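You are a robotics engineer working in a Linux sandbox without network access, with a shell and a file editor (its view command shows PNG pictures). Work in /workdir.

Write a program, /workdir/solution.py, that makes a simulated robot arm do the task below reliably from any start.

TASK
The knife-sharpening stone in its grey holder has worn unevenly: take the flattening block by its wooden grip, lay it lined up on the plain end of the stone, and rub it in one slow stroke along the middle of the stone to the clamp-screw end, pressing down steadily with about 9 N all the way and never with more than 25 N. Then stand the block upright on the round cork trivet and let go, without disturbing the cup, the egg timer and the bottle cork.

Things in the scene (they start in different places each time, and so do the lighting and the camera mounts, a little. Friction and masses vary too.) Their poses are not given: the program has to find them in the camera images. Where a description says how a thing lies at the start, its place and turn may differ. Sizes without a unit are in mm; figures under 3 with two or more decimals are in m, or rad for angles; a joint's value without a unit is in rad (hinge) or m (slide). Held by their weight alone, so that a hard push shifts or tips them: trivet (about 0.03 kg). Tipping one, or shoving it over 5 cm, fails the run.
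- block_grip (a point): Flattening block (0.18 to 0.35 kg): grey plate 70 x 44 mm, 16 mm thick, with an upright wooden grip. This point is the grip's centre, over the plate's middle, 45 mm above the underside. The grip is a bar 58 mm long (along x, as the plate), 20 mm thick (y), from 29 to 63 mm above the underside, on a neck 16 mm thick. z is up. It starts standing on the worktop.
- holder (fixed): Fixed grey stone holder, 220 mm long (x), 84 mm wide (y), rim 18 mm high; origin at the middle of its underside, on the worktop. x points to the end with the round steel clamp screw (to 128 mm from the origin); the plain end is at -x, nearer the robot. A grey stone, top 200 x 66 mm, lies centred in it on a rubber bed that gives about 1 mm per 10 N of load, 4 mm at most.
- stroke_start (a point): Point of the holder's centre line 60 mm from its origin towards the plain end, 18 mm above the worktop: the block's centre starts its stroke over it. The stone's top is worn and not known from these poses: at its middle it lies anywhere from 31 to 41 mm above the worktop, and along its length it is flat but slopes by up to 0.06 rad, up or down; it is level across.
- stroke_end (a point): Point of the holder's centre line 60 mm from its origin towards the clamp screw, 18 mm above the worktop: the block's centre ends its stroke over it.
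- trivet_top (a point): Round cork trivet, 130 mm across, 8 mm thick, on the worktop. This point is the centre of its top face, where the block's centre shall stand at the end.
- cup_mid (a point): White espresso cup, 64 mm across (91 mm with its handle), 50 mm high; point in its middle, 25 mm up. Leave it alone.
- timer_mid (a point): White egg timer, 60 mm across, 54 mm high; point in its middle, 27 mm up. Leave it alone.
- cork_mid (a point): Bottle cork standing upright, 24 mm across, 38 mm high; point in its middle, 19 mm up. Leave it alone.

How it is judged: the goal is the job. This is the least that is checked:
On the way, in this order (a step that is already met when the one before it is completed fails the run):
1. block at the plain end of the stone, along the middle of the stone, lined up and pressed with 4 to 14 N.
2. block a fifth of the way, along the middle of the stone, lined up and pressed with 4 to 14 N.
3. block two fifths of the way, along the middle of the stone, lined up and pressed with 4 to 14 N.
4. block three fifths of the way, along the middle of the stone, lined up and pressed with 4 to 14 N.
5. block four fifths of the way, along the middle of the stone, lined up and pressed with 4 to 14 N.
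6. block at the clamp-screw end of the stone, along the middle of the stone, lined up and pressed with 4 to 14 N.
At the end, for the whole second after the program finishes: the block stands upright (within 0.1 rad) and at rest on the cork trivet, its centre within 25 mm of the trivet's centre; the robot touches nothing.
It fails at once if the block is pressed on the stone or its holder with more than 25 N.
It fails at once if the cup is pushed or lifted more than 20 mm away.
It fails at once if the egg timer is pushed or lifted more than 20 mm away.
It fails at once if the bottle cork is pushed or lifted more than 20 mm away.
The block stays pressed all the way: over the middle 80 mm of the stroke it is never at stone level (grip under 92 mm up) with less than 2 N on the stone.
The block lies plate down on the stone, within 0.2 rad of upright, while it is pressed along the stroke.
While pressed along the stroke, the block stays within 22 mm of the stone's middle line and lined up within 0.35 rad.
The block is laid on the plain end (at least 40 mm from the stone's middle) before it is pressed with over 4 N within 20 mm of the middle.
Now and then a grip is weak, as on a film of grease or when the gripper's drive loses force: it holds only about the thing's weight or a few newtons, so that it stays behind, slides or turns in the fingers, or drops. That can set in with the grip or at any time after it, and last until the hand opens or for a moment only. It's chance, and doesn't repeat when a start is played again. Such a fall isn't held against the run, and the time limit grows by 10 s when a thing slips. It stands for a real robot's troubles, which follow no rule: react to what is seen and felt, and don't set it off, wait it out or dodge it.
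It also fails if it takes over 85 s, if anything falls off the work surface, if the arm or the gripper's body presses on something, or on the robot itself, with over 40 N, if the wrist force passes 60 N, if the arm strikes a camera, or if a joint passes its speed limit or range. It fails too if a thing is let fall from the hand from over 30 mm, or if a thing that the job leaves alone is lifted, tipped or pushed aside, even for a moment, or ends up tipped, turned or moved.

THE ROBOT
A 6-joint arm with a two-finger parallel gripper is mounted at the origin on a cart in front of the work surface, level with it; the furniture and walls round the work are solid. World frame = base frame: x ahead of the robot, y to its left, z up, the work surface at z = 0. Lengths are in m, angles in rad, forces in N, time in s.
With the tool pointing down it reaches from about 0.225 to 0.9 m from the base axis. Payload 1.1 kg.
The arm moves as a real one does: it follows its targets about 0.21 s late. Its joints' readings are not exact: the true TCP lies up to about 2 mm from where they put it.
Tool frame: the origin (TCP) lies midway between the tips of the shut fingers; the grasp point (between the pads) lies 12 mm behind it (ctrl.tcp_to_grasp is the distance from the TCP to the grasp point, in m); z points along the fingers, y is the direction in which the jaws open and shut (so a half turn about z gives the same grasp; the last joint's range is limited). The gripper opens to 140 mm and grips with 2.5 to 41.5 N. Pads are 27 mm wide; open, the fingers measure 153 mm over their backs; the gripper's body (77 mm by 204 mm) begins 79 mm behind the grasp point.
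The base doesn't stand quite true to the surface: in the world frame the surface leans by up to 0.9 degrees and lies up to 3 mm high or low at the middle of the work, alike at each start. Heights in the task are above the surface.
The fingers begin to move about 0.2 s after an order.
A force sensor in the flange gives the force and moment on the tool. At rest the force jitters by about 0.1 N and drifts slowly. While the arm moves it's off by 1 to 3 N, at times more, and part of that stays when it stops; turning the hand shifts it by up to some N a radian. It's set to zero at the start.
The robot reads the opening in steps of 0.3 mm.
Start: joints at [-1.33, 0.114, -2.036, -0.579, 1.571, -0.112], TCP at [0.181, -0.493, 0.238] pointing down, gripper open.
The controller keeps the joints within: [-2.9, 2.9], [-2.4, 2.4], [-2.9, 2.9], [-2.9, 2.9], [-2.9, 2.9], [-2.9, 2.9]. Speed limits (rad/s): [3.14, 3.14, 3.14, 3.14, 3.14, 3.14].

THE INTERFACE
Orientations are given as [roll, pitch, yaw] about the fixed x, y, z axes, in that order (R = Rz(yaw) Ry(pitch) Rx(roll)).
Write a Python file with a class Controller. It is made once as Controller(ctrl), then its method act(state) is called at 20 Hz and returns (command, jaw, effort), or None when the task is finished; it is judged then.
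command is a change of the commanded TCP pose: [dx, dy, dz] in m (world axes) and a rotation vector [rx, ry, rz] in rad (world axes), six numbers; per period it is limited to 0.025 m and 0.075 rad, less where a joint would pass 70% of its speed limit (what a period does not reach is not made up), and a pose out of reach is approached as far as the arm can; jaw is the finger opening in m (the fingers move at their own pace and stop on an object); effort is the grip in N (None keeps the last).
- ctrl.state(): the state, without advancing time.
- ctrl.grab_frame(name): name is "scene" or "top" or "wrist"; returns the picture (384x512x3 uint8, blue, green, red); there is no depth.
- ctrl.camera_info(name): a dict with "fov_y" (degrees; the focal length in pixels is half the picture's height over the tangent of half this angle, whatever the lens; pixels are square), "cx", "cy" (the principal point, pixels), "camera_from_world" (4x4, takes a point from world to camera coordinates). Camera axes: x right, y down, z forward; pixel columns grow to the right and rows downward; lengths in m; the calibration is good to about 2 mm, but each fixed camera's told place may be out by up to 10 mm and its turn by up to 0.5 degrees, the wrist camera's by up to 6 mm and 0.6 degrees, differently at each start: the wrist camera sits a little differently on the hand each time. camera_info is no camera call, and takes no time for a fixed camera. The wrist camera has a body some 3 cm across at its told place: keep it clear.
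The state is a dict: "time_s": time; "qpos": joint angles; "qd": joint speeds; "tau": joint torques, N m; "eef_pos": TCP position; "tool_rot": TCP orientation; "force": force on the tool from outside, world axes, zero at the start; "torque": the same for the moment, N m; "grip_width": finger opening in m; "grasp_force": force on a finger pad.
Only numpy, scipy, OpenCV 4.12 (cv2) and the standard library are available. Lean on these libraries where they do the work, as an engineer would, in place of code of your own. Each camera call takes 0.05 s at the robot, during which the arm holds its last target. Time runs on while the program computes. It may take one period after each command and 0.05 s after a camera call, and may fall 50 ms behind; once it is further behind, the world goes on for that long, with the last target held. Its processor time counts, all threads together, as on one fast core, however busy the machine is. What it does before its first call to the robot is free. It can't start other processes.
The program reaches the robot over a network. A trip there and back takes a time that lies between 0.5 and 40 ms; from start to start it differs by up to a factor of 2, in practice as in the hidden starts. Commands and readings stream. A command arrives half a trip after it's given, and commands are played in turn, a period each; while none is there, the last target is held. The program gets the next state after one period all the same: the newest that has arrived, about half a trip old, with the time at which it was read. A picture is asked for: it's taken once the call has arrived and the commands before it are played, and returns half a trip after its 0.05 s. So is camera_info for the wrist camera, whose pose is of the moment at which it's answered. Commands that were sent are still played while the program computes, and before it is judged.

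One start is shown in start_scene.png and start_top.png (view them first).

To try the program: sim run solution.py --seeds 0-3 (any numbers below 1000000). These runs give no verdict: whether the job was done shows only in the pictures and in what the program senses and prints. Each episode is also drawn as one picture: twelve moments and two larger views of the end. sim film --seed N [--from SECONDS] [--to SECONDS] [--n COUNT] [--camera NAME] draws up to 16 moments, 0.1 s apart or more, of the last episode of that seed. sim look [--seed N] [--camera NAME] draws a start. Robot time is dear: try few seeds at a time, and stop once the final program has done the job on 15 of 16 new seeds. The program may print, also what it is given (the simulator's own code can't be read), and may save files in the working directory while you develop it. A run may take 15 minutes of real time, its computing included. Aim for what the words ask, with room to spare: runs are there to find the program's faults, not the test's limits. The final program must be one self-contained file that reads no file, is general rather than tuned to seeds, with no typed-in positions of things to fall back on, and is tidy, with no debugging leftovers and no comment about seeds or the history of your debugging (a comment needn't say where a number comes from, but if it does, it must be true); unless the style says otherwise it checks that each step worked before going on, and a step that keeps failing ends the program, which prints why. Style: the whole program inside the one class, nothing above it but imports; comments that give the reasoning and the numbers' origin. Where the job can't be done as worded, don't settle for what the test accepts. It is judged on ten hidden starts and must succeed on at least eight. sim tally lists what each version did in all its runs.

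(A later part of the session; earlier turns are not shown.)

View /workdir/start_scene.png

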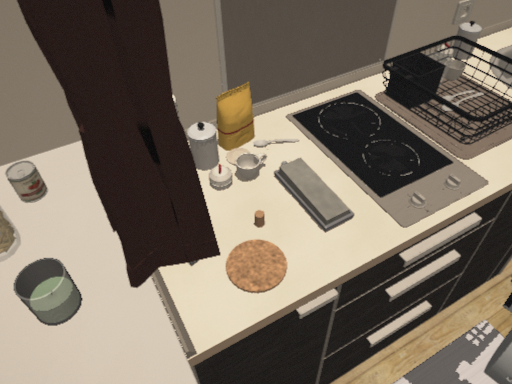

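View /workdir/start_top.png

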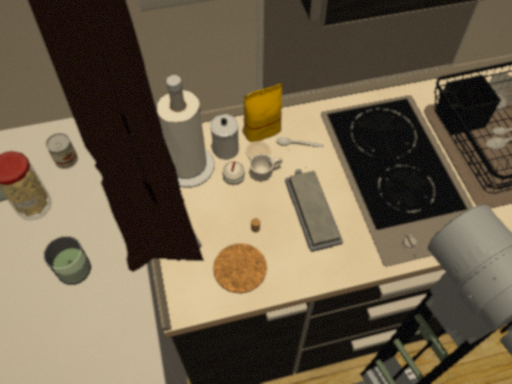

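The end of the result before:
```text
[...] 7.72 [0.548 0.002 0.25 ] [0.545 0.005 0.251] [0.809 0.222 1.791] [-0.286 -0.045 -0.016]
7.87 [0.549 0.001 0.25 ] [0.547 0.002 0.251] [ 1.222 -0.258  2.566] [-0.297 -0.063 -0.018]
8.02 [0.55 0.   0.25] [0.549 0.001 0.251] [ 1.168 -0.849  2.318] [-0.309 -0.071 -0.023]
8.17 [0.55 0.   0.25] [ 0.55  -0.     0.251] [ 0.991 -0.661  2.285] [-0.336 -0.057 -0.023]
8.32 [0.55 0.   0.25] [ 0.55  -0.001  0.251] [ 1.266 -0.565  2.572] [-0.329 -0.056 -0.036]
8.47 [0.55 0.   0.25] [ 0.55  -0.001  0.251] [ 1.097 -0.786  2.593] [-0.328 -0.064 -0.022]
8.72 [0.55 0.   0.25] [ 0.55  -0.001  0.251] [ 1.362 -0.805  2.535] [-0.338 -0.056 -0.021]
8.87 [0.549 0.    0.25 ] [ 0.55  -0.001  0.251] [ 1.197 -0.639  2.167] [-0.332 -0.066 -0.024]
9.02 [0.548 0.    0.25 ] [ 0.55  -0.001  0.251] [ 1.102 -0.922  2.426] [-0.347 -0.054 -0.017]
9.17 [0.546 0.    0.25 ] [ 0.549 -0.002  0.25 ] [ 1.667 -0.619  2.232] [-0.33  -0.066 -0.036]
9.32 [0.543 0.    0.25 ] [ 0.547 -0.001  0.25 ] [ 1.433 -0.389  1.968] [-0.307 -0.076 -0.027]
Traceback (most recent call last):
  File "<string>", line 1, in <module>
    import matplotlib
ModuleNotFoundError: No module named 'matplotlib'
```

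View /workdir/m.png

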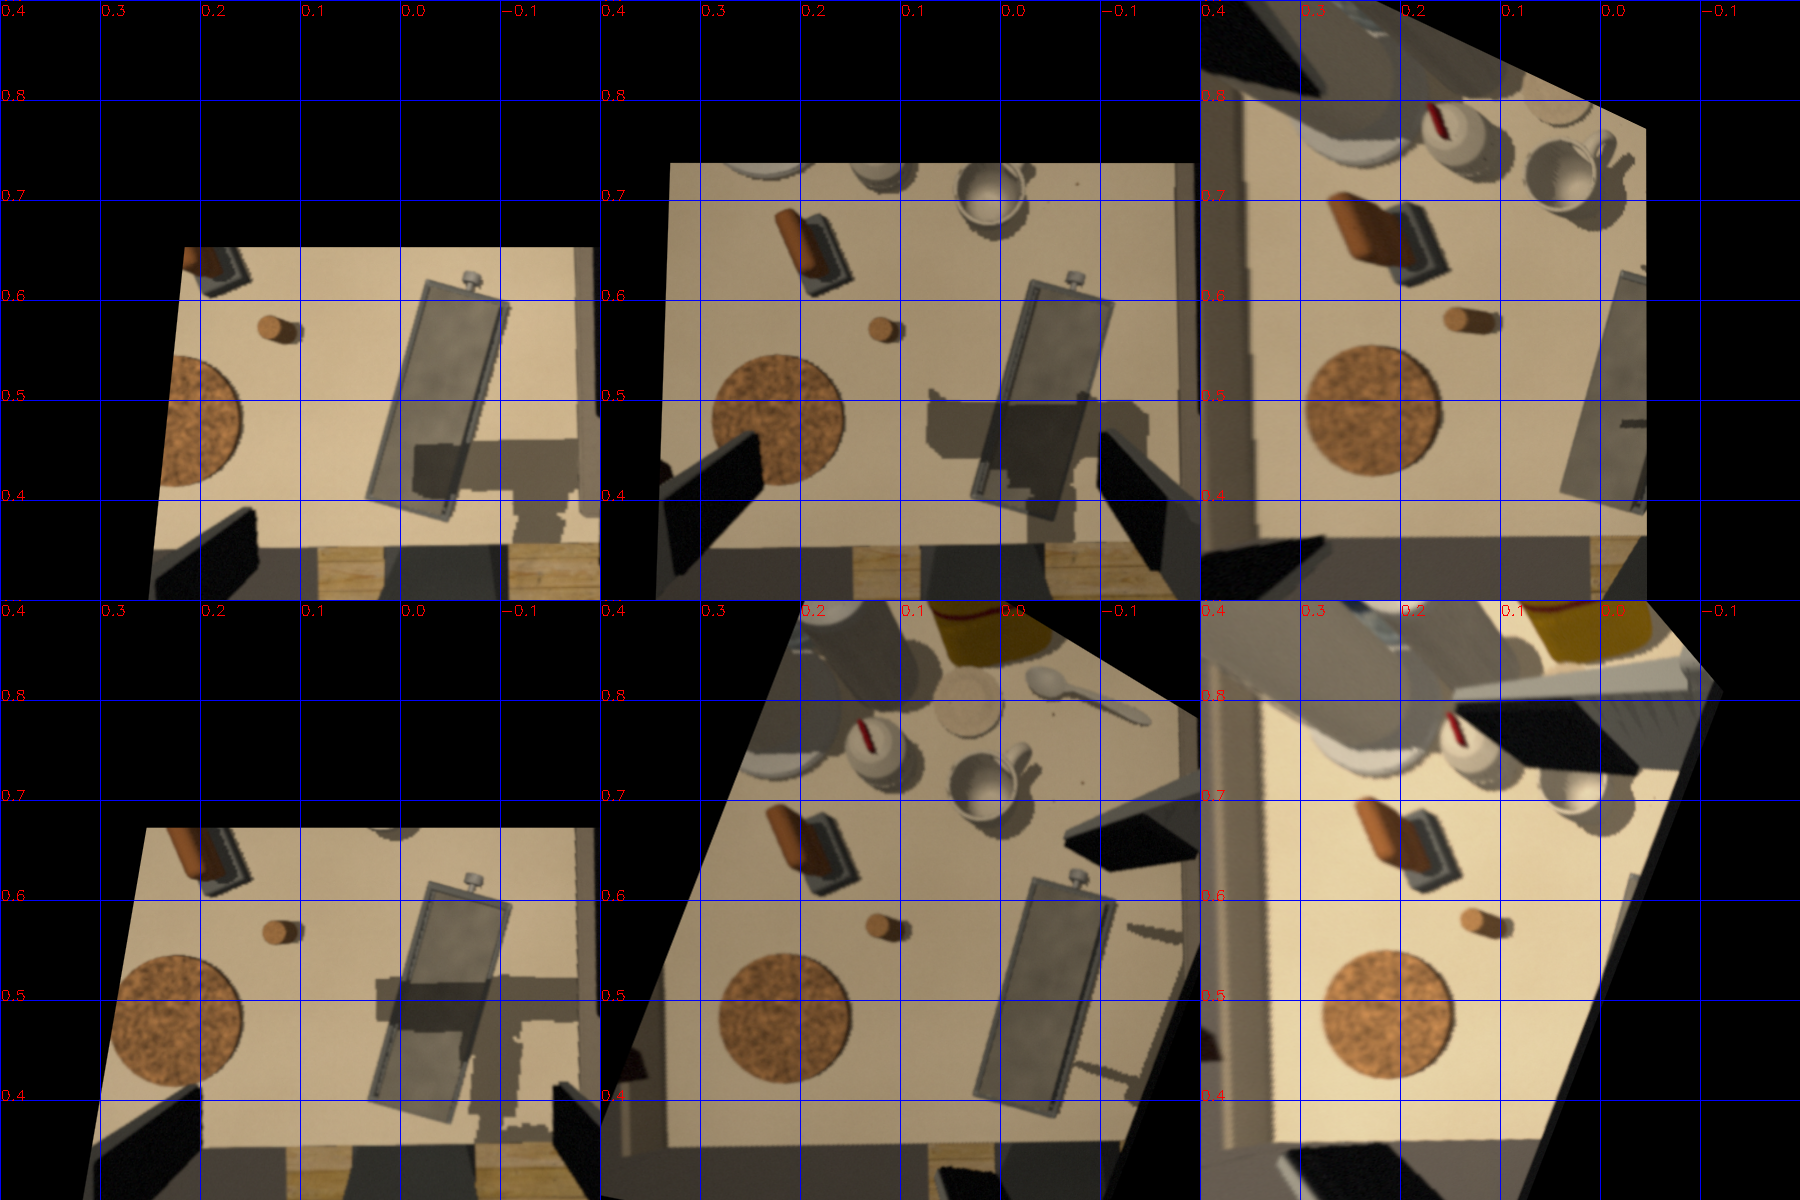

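```bash
cd /workdir; python3 - <<'E'
s=open('probe.py').read()
a=s.index("        for p,R in [");b=s.index("\n",a)
s=s[:a]+"        for p,R in [((.50,-.04,.26),D(-1.4,-.1)),((.50,.08,.27),D(0,-.3)),((.53,.06,.25),D(1.4,0)),((.36,.0,.3),D(1.2,-1.1)),((.64,-.0,.25),D(1.7,-1.1)),((.5,.0,.3),D(1.5,-1.45))]:"+s[b:]
open('probe2.py','w').write(s)
E
sim run probe2.py --seeds 1
```

View /workdir/m.png

```text
seed 1: ran (17.82 s)
  peaks (forces smoothed over 0.04 s; joint_speed as a share of its limit): {'wrist_N': 0.75, 'joint_speed': 0.33}
  printed:
    [ 0.     -0.001   0.0008] [-0.15  0.03 -2.08 -0.57  1.47  1.24] [-0.87  0.37  0.14]
    [ 0.0002 -0.0008  0.0008] [ 0.05 -0.03 -2.26 -0.97  1.56  0.05] [0.8  3.82 0.99]
    [ 0.0001 -0.0008  0.0008] [ 0.    0.12 -2.   -0.54  1.57 -1.4 ] [-3.35  6.89  0.01]
    [ 0.0002 -0.0004  0.0007] [-0.77 -0.29 -2.31  0.21  2.54 -2.32] [-3.43  2.86  1.79]
    [-0.     -0.0009  0.0011] [-0.39  0.57 -1.41  0.36  2.46 -2.47] [-3.43  2.49  1.49]
    [0.0015 0.0009 0.0004] [-0.55  0.36 -1.69  0.82  2.65 -2.9 ] [-3.23  0.69  1.23]
seed 1 drawn, picture: /workdir/pics/film_4_1.png
1 run
```

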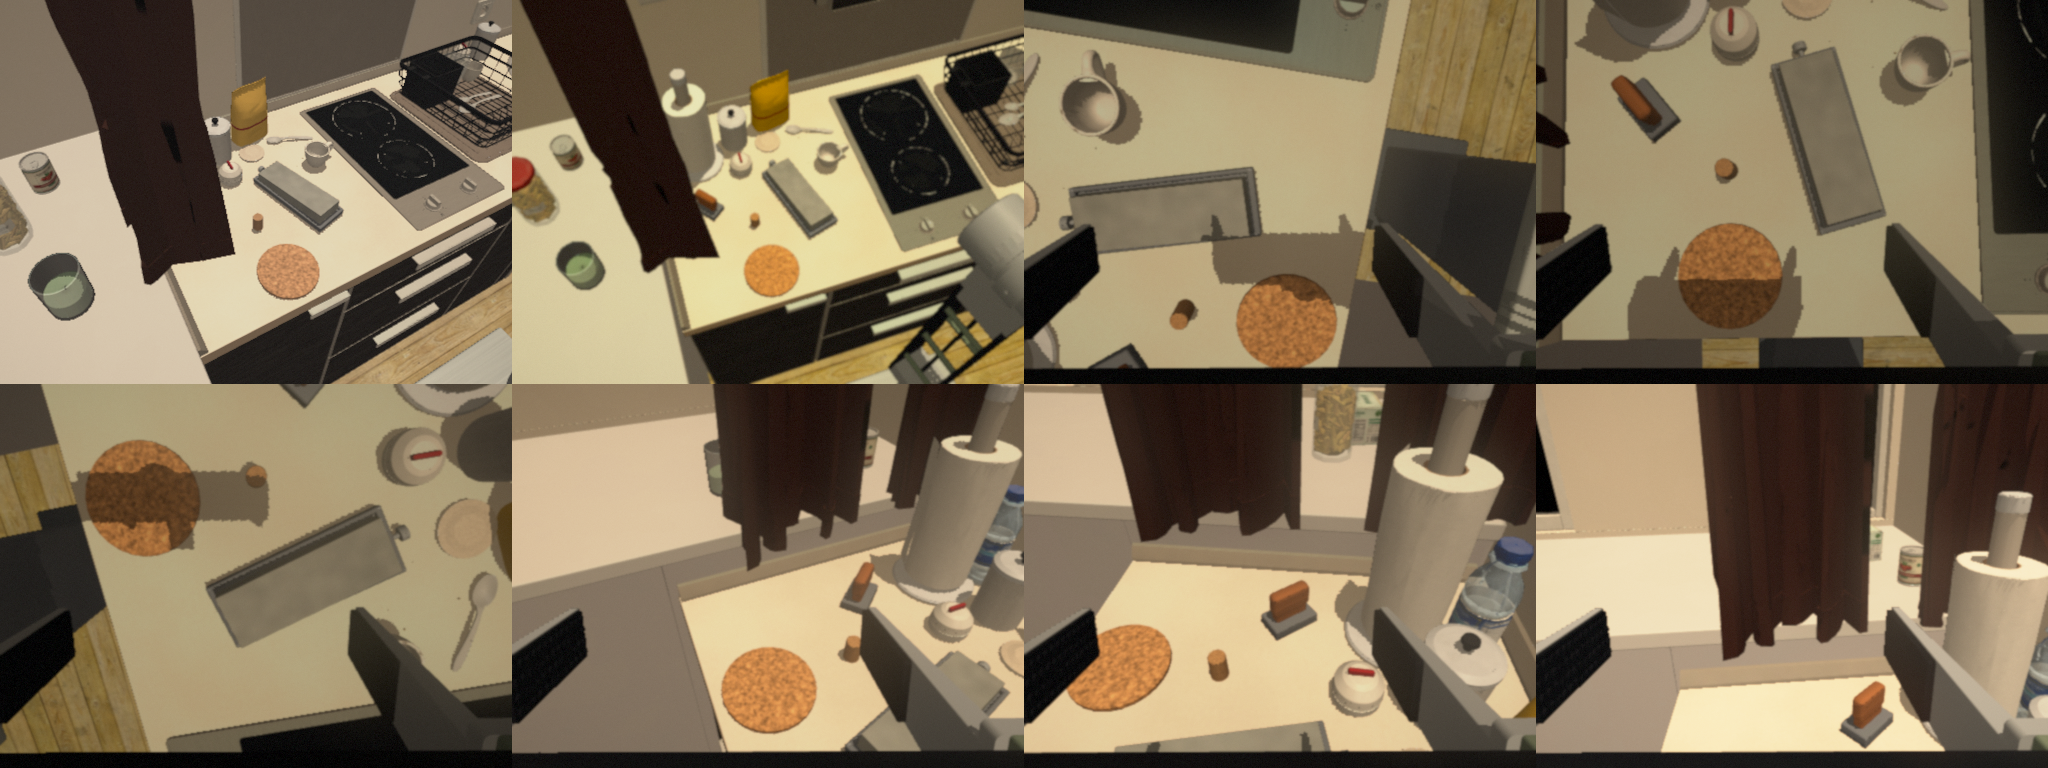

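```bash
cd /workdir; cp d/p.pk d/p1.pk; python3 - <<'E'
s=open('r.py').read()
exec(s[:s.index('tri({0:(215')])
tri({0:(234,253),1:(207,258),5:(236,185),6:(118,158),7:(190,276)})
tri({5:(236,185),6:(118,158),7:(190,276)})
tri({5:(314,153),6:(226,151),7:(286,258)})
tri({5:(347,135),6:(276,146),7:(331,248)})
tri({5:(468,65),6:(424,85),7:(466,183)})
tri({5:(167,216),6:(110,177),7:(144,305)})
tri({5:(483,59),6:(371,85)})
E
```

```text
[0.449 0.249 0.111] [array([-0.254,  6.343]), array([ 2.241, -2.167]), array([0.194, 0.472]), array([ 4.806, -4.452]), array([-1.285, -1.932])]
[0.449 0.241 0.114] [array([1.581, 2.501]), array([ 1.693, -2.706]), array([-2.351, -0.149])]
[0.585 0.272 0.114] [array([-0.205,  1.304]), array([-0.164, -1.769]), array([0.8  , 0.249])]
[0.651 0.284 0.121] [array([0.191, 2.768]), array([ 0.491, -2.724]), array([ 0.147, -0.537])]
[0.796 0.236 0.236] [array([0.431, 1.485]), array([ 0.994, -0.791]), array([-0.986, -0.898])]
[ 0.353  0.351 -0.017] [array([1.026, 2.139]), array([ 1.032, -2.172]), array([-1.316, -0.093])]
[0.73  0.166 0.273] [array([0.481, 7.539]), array([  1.685, -10.949])]
```

```bash
cd /workdir; for s in $(seq 10 41); do sim look --seed $s --camera top; done > looks.txt; python3 - <<'E'
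import cv2,numpy as np,pickle
d=pickle.load(open('fixed.pk','rb'));i=d['top'][0]
f=192/np.tan(np.radians(i['fov_y'])/2)
P=np.array([[f,0,i['cx']],[0,f,i['cy']],[0,0,1]])@np.array(i['camera_from_world'])[:3]
H=P[:,[0,1,3]]@np.array([[0,-.002,.85],[-.002,0,.32],[0,0,1]])
im=[cv2.warpPerspective(cv2.imread(l.split()[1]),H,(250,250),flags=cv2.WARP_INVERSE_MAP|1) for l in open('looks.txt')]
for k,o in enumerate(im): cv2.putText(o,str(k+10),(5,20),0,.6,(0,255,0),2)
cv2.imwrite('m.png',np.vstack([np.hstack(im[k:k+8]) for k in range(0,32,8)]))
E
```

View /workdir/m.png

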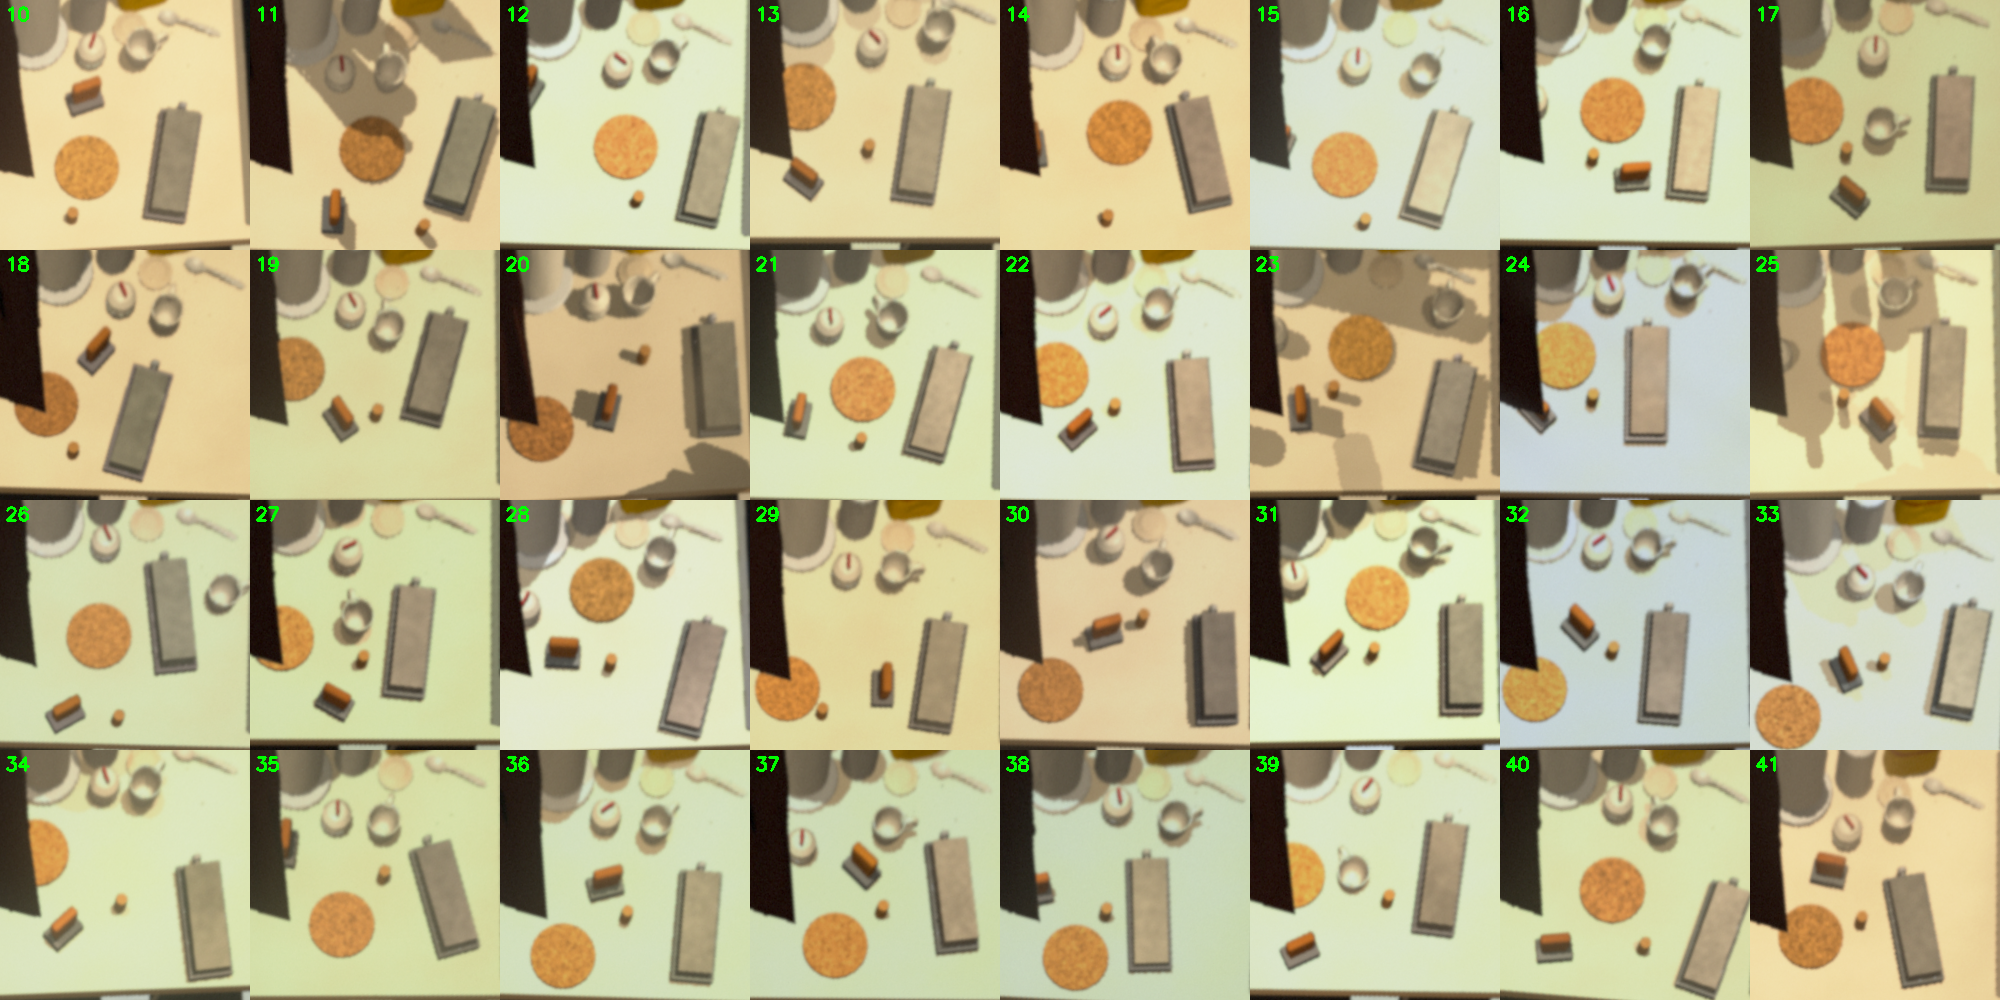

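```bash
cd /workdir; python3 - <<'E'
s=open('probe.py').read()
s=s[:s.index("    def run(s):")]+'''    def run(s):
        import glob
        def tool(st):
            T=np.eye(4);T[:3,:3]=Ro.from_euler('xyz',st['tool_rot']).as_matrix();T[:3,3]=st['eef_pos'];return T
        M=np.array(s.c.camera_info('wrist')['camera_from_world'])@tool(s.st)
        for eye,at,yaw in [((.52,-.17,.42),(.55,.09,0),-1.5),((.44,.06,.46),(.53,.07,0),0),((.54,-.04,.44),(.55,.04,0),1.5)]:
            z=np.array(at)-eye;z/=np.linalg.norm(z);x=np.cross(z,[np.cos(yaw),np.sin(yaw),0]);x/=np.linalg.norm(x)
            C=np.eye(4);C[:3]=np.c_[x,np.cross(z,x),z,eye];T=C@M
            yield from s.move(T[:3,3],Ro.from_matrix(T[:3,:3]),.35,1.3)
            i=s.c.camera_info('wrist')
            s.views.append(('wrist',i,s.c.grab_frame('wrist'),s.st)); print(np.round(s.p,3),np.round(s.st['qpos'],2),np.round((np.array(i['camera_from_world'])@tool(s.st)-M)[:3,3],4))
        pickle.dump((s.views,M),open('d/v%d.pk'%len(glob.glob('d/v*.pk')),'wb'))
'''
open('probe3.py','w').write(s)
E
for s in 11 12 14 20; do sim run probe3.py --seeds $s; done; python3 -c "
import pickle,cv2,numpy as np
cv2.imwrite('m.png',np.hstack([np.vstack([v[2] for v in pickle.load(open(f'd/v{k}.pk','rb'))[0]]) for k in range(4)]))"
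```

View /workdir/m.png

```text
seed 11: ran (9.28 s)
  peaks (forces smoothed over 0.04 s; joint_speed as a share of its limit): {'wrist_N': 0.42, 'joint_speed': 0.53}
  printed:
    [ 0.543 -0.049  0.278] [-0.33  0.1  -1.96 -0.47  1.88  1.15] [ 0.0001 -0.     -0.    ]
    [0.45  0.079 0.274] [ 0.04 -0.15 -2.47 -1.19  1.57  0.05] [ 0. -0. -0.]
    [ 0.527 -0.032  0.253] [-0.36  0.12 -1.99 -0.42  1.99 -1.88] [-0. -0.  0.]
seed 11 drawn, picture: /workdir/pics/film_5_11.png
1 run
seed 12: ran (9.28 s)
  peaks (forces smoothed over 0.04 s; joint_speed as a share of its limit): {'wrist_N': 0.41, 'joint_speed': 0.53}
  printed:
    [ 0.543 -0.049  0.278] [-0.33  0.1  -1.96 -0.47  1.88  1.15] [ 0.0001 -0.     -0.    ]
    [0.45  0.079 0.274] [ 0.04 -0.15 -2.47 -1.19  1.57  0.05] [ 0. -0. -0.]
    [ 0.527 -0.032  0.253] [-0.36  0.12 -1.99 -0.42  1.99 -1.88] [-0.     -0.0001 -0.    ]
seed 12 drawn, picture: /workdir/pics/film_6_12.png
1 run
seed 14: ran (9.23 s)
  peaks (forces smoothed over 0.04 s; joint_speed as a share of its limit): {'wrist_N': 0.41, 'joint_speed': 0.53}
  printed:
    [ 0.543 -0.049  0.278] [-0.33  0.1  -1.96 -0.47  1.88  1.15] [ 0. -0. -0.]
    [0.45  0.079 0.274] [ 0.04 -0.15 -2.47 -1.19  1.57  0.05] [ 0. -0. -0.]
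    [ 0.527 -0.032  0.253] [-0.36  0.12 -1.99 -0.42  1.99 -1.88] [-0. -0. -0.]
seed 14 drawn, picture: /workdir/pics/film_7_14.png
1 run
seed 20: ran (9.25 s)
  peaks (forces smoothed over 0.04 s; joint_speed as a share of its limit): {'wrist_N': 0.41, 'joint_speed': 0.53}
  printed:
    [ 0.543 -0.049  0.278] [-0.33  0.1  -1.96 -0.47  1.88  1.15] [ 0. -0. -0.]
    [0.45  0.079 0.274] [ 0.04 -0.15 -2.47 -1.19  1.57  0.05] [ 0. -0. -0.]
    [ 0.527 -0.032  0.253] [-0.36  0.12 -1.99 -0.42  1.99 -1.88] [-0. -0.  0.]
seed 20 drawn, picture: /workdir/pics/film_8_20.png
1 run
```

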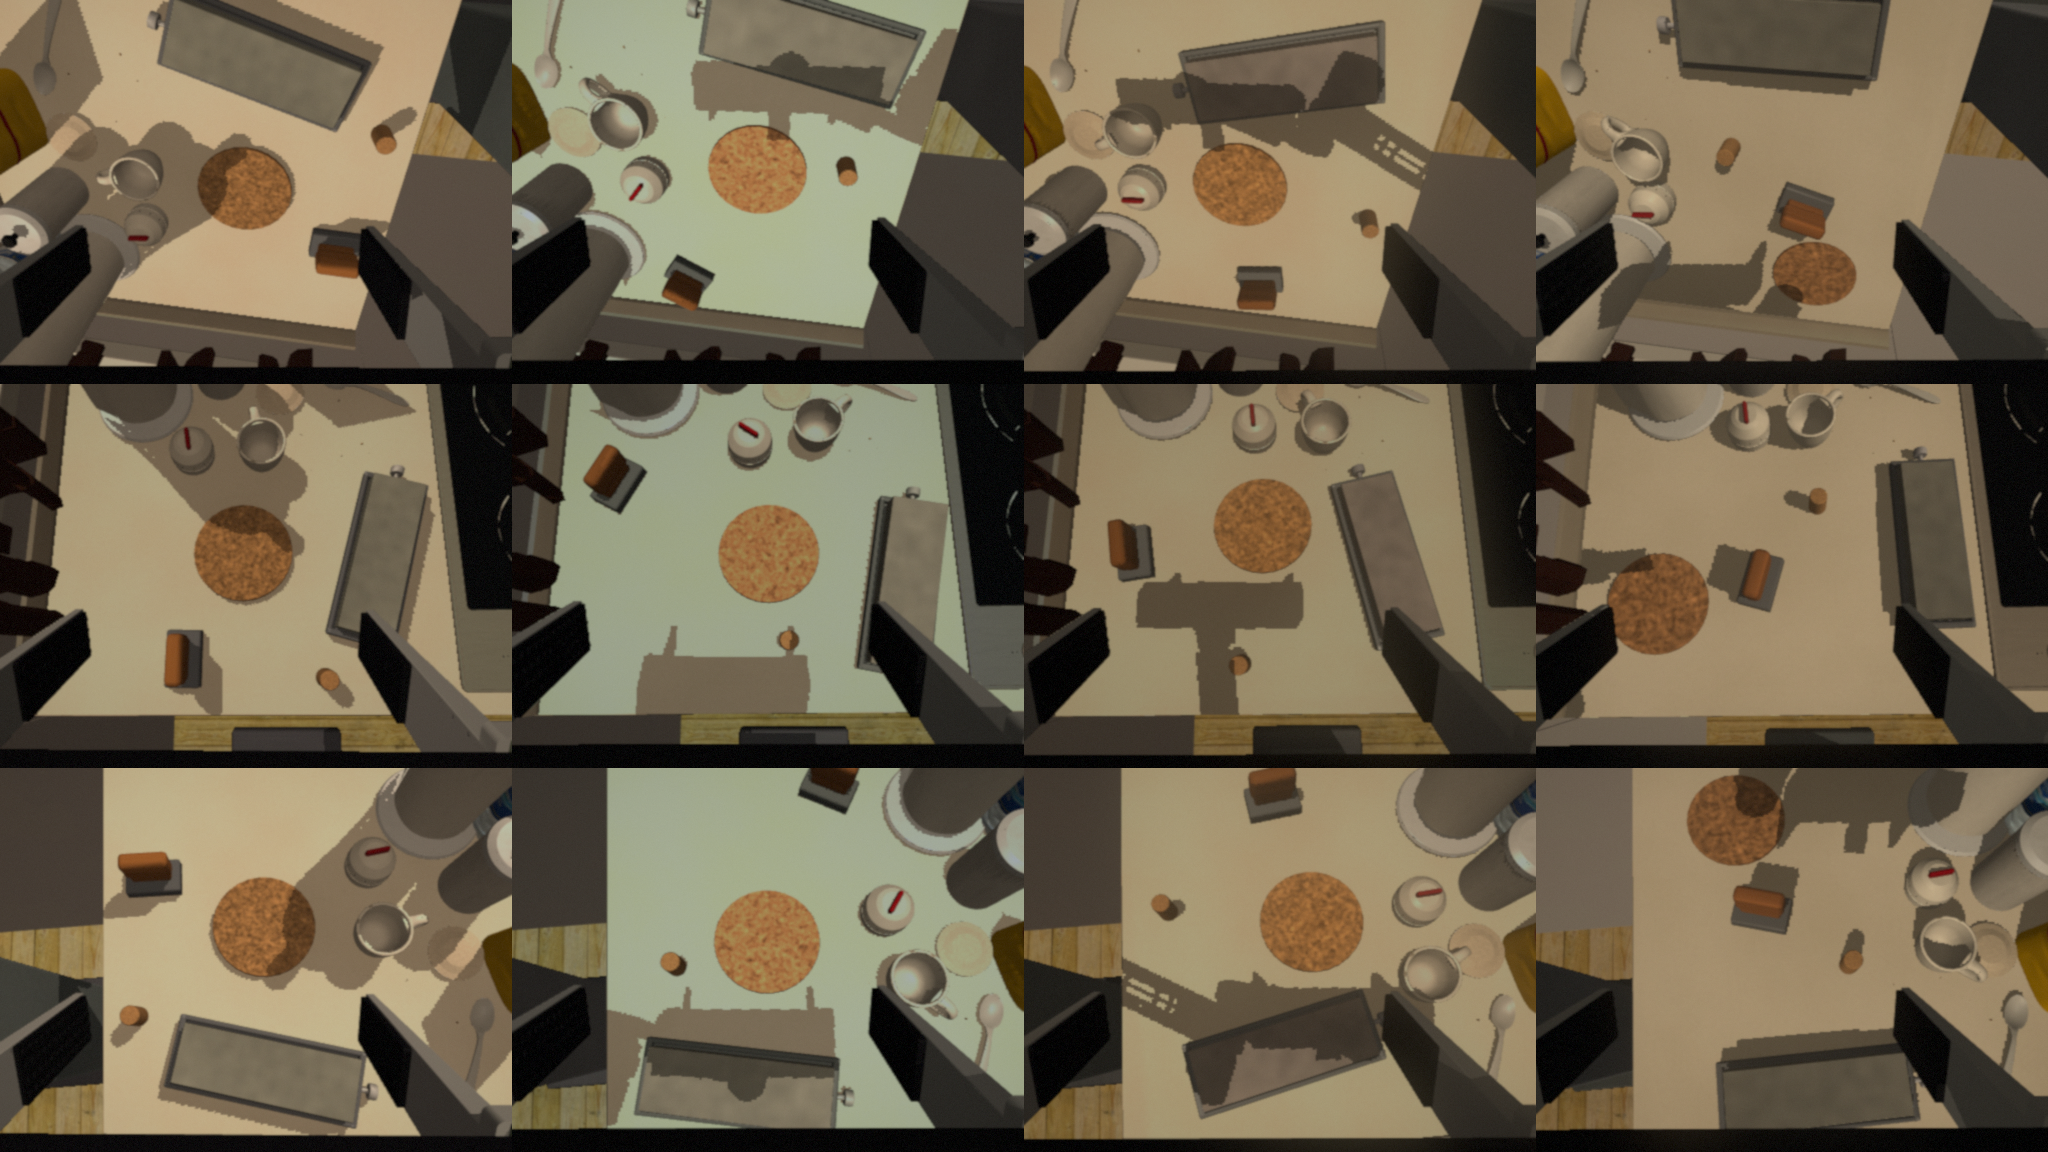

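```bash
cd /workdir; python3 - <<'E'
import pickle,cv2,numpy as np
V=[pickle.load(open(f'd/v{k}.pk','rb'))[0] for k in range(4)]
def crop(k,j,x,y,w,h,s): return cv2.resize(V[k][j][2][y:y+h,x:x+w],None,fx=s,fy=s,interpolation=cv2.INTER_CUBIC)
r1=np.hstack([crop(0,0,140,0,250,140,4),crop(2,0,130,0,250,140,4)])
r2=np.hstack([crop(0,2,140,230,250,140,4),crop(1,1,280,90,250,140,4)])
r3=np.hstack([crop(0,2,100,60,100,80,5),crop(1,1,60,50,100,80,5),crop(3,1,170,150,100,80,5),crop(3,0,220,170,100,80,5)])
cv2.imwrite('m.png',np.clip(np.vstack([r1,r2,r3])*1.3,0,255))
def ch(im):
    L=np.log(cv2.GaussianBlur(im.astype(np.float32),(0,0),.8)+8); c=L[...,2]-L[...,1]; b=L[...,2]-L[...,0]
    c-=np.median(c[100:280,130:380]); b-=np.median(b[100:280,130:380])
    return np.clip(np.dstack([b*0+.5,.2+b*.8,.2+c*1.6])*255,0,255)
cv2.imwrite('m2.png',np.hstack([np.vstack([ch(v[2]) for v in w]) for w in V]))
print(pickle.load(open('d/v0.pk','rb'))[1],V[0][0][1],V[1][0][1])
E
```

View /workdir/m.png

View /workdir/m2.png

```text
Traceback (most recent call last):
  File "<stdin>", line 7, in <module>
ValueError: all the input array dimensions except for the concatenation axis must match exactly, but along dimension 1, the array at index 0 has size 2000 and the array at index 1 has size 1928
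```

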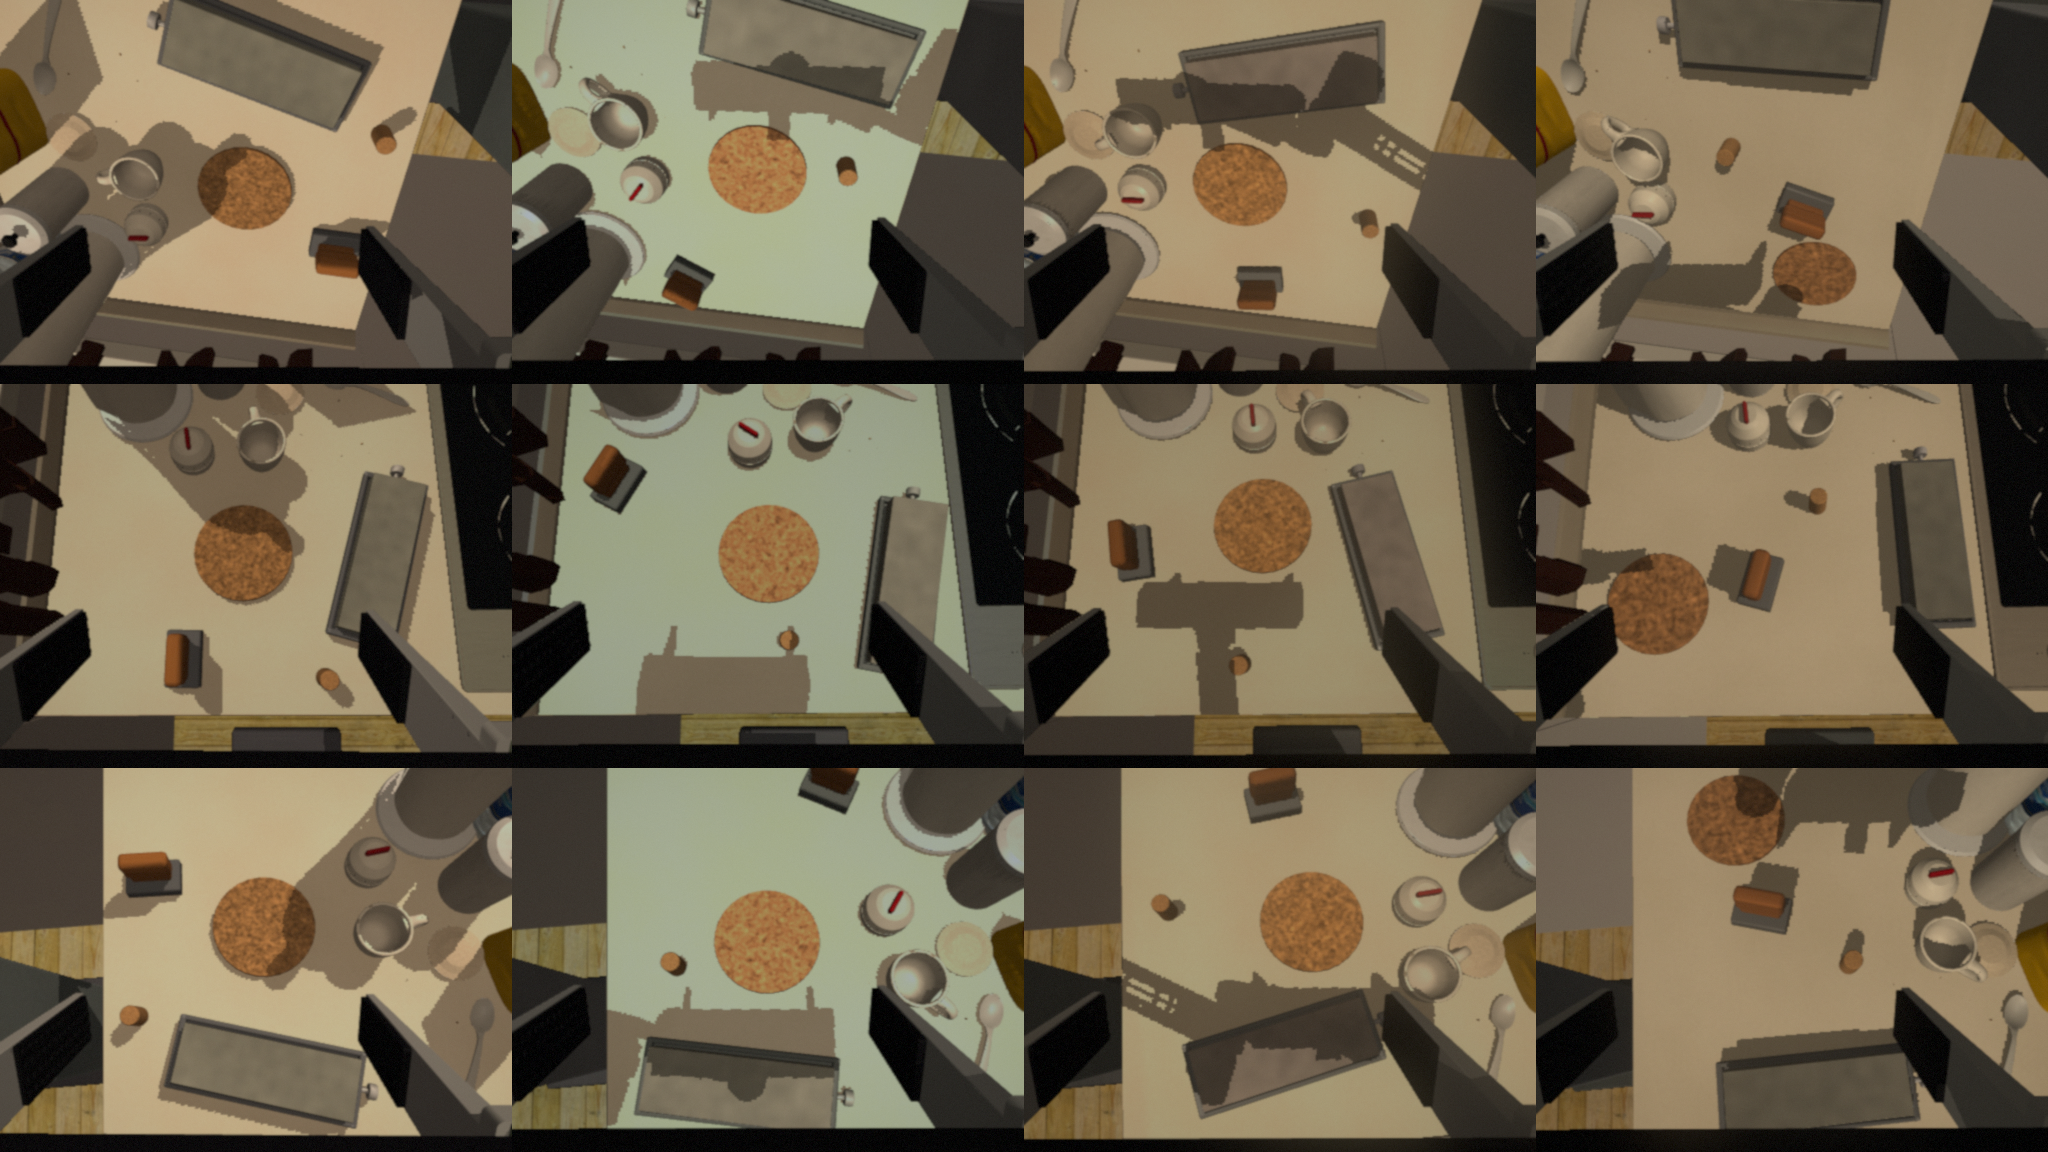

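```text
The path /workdir/m2.png does not exist. Please provide a valid path.
```

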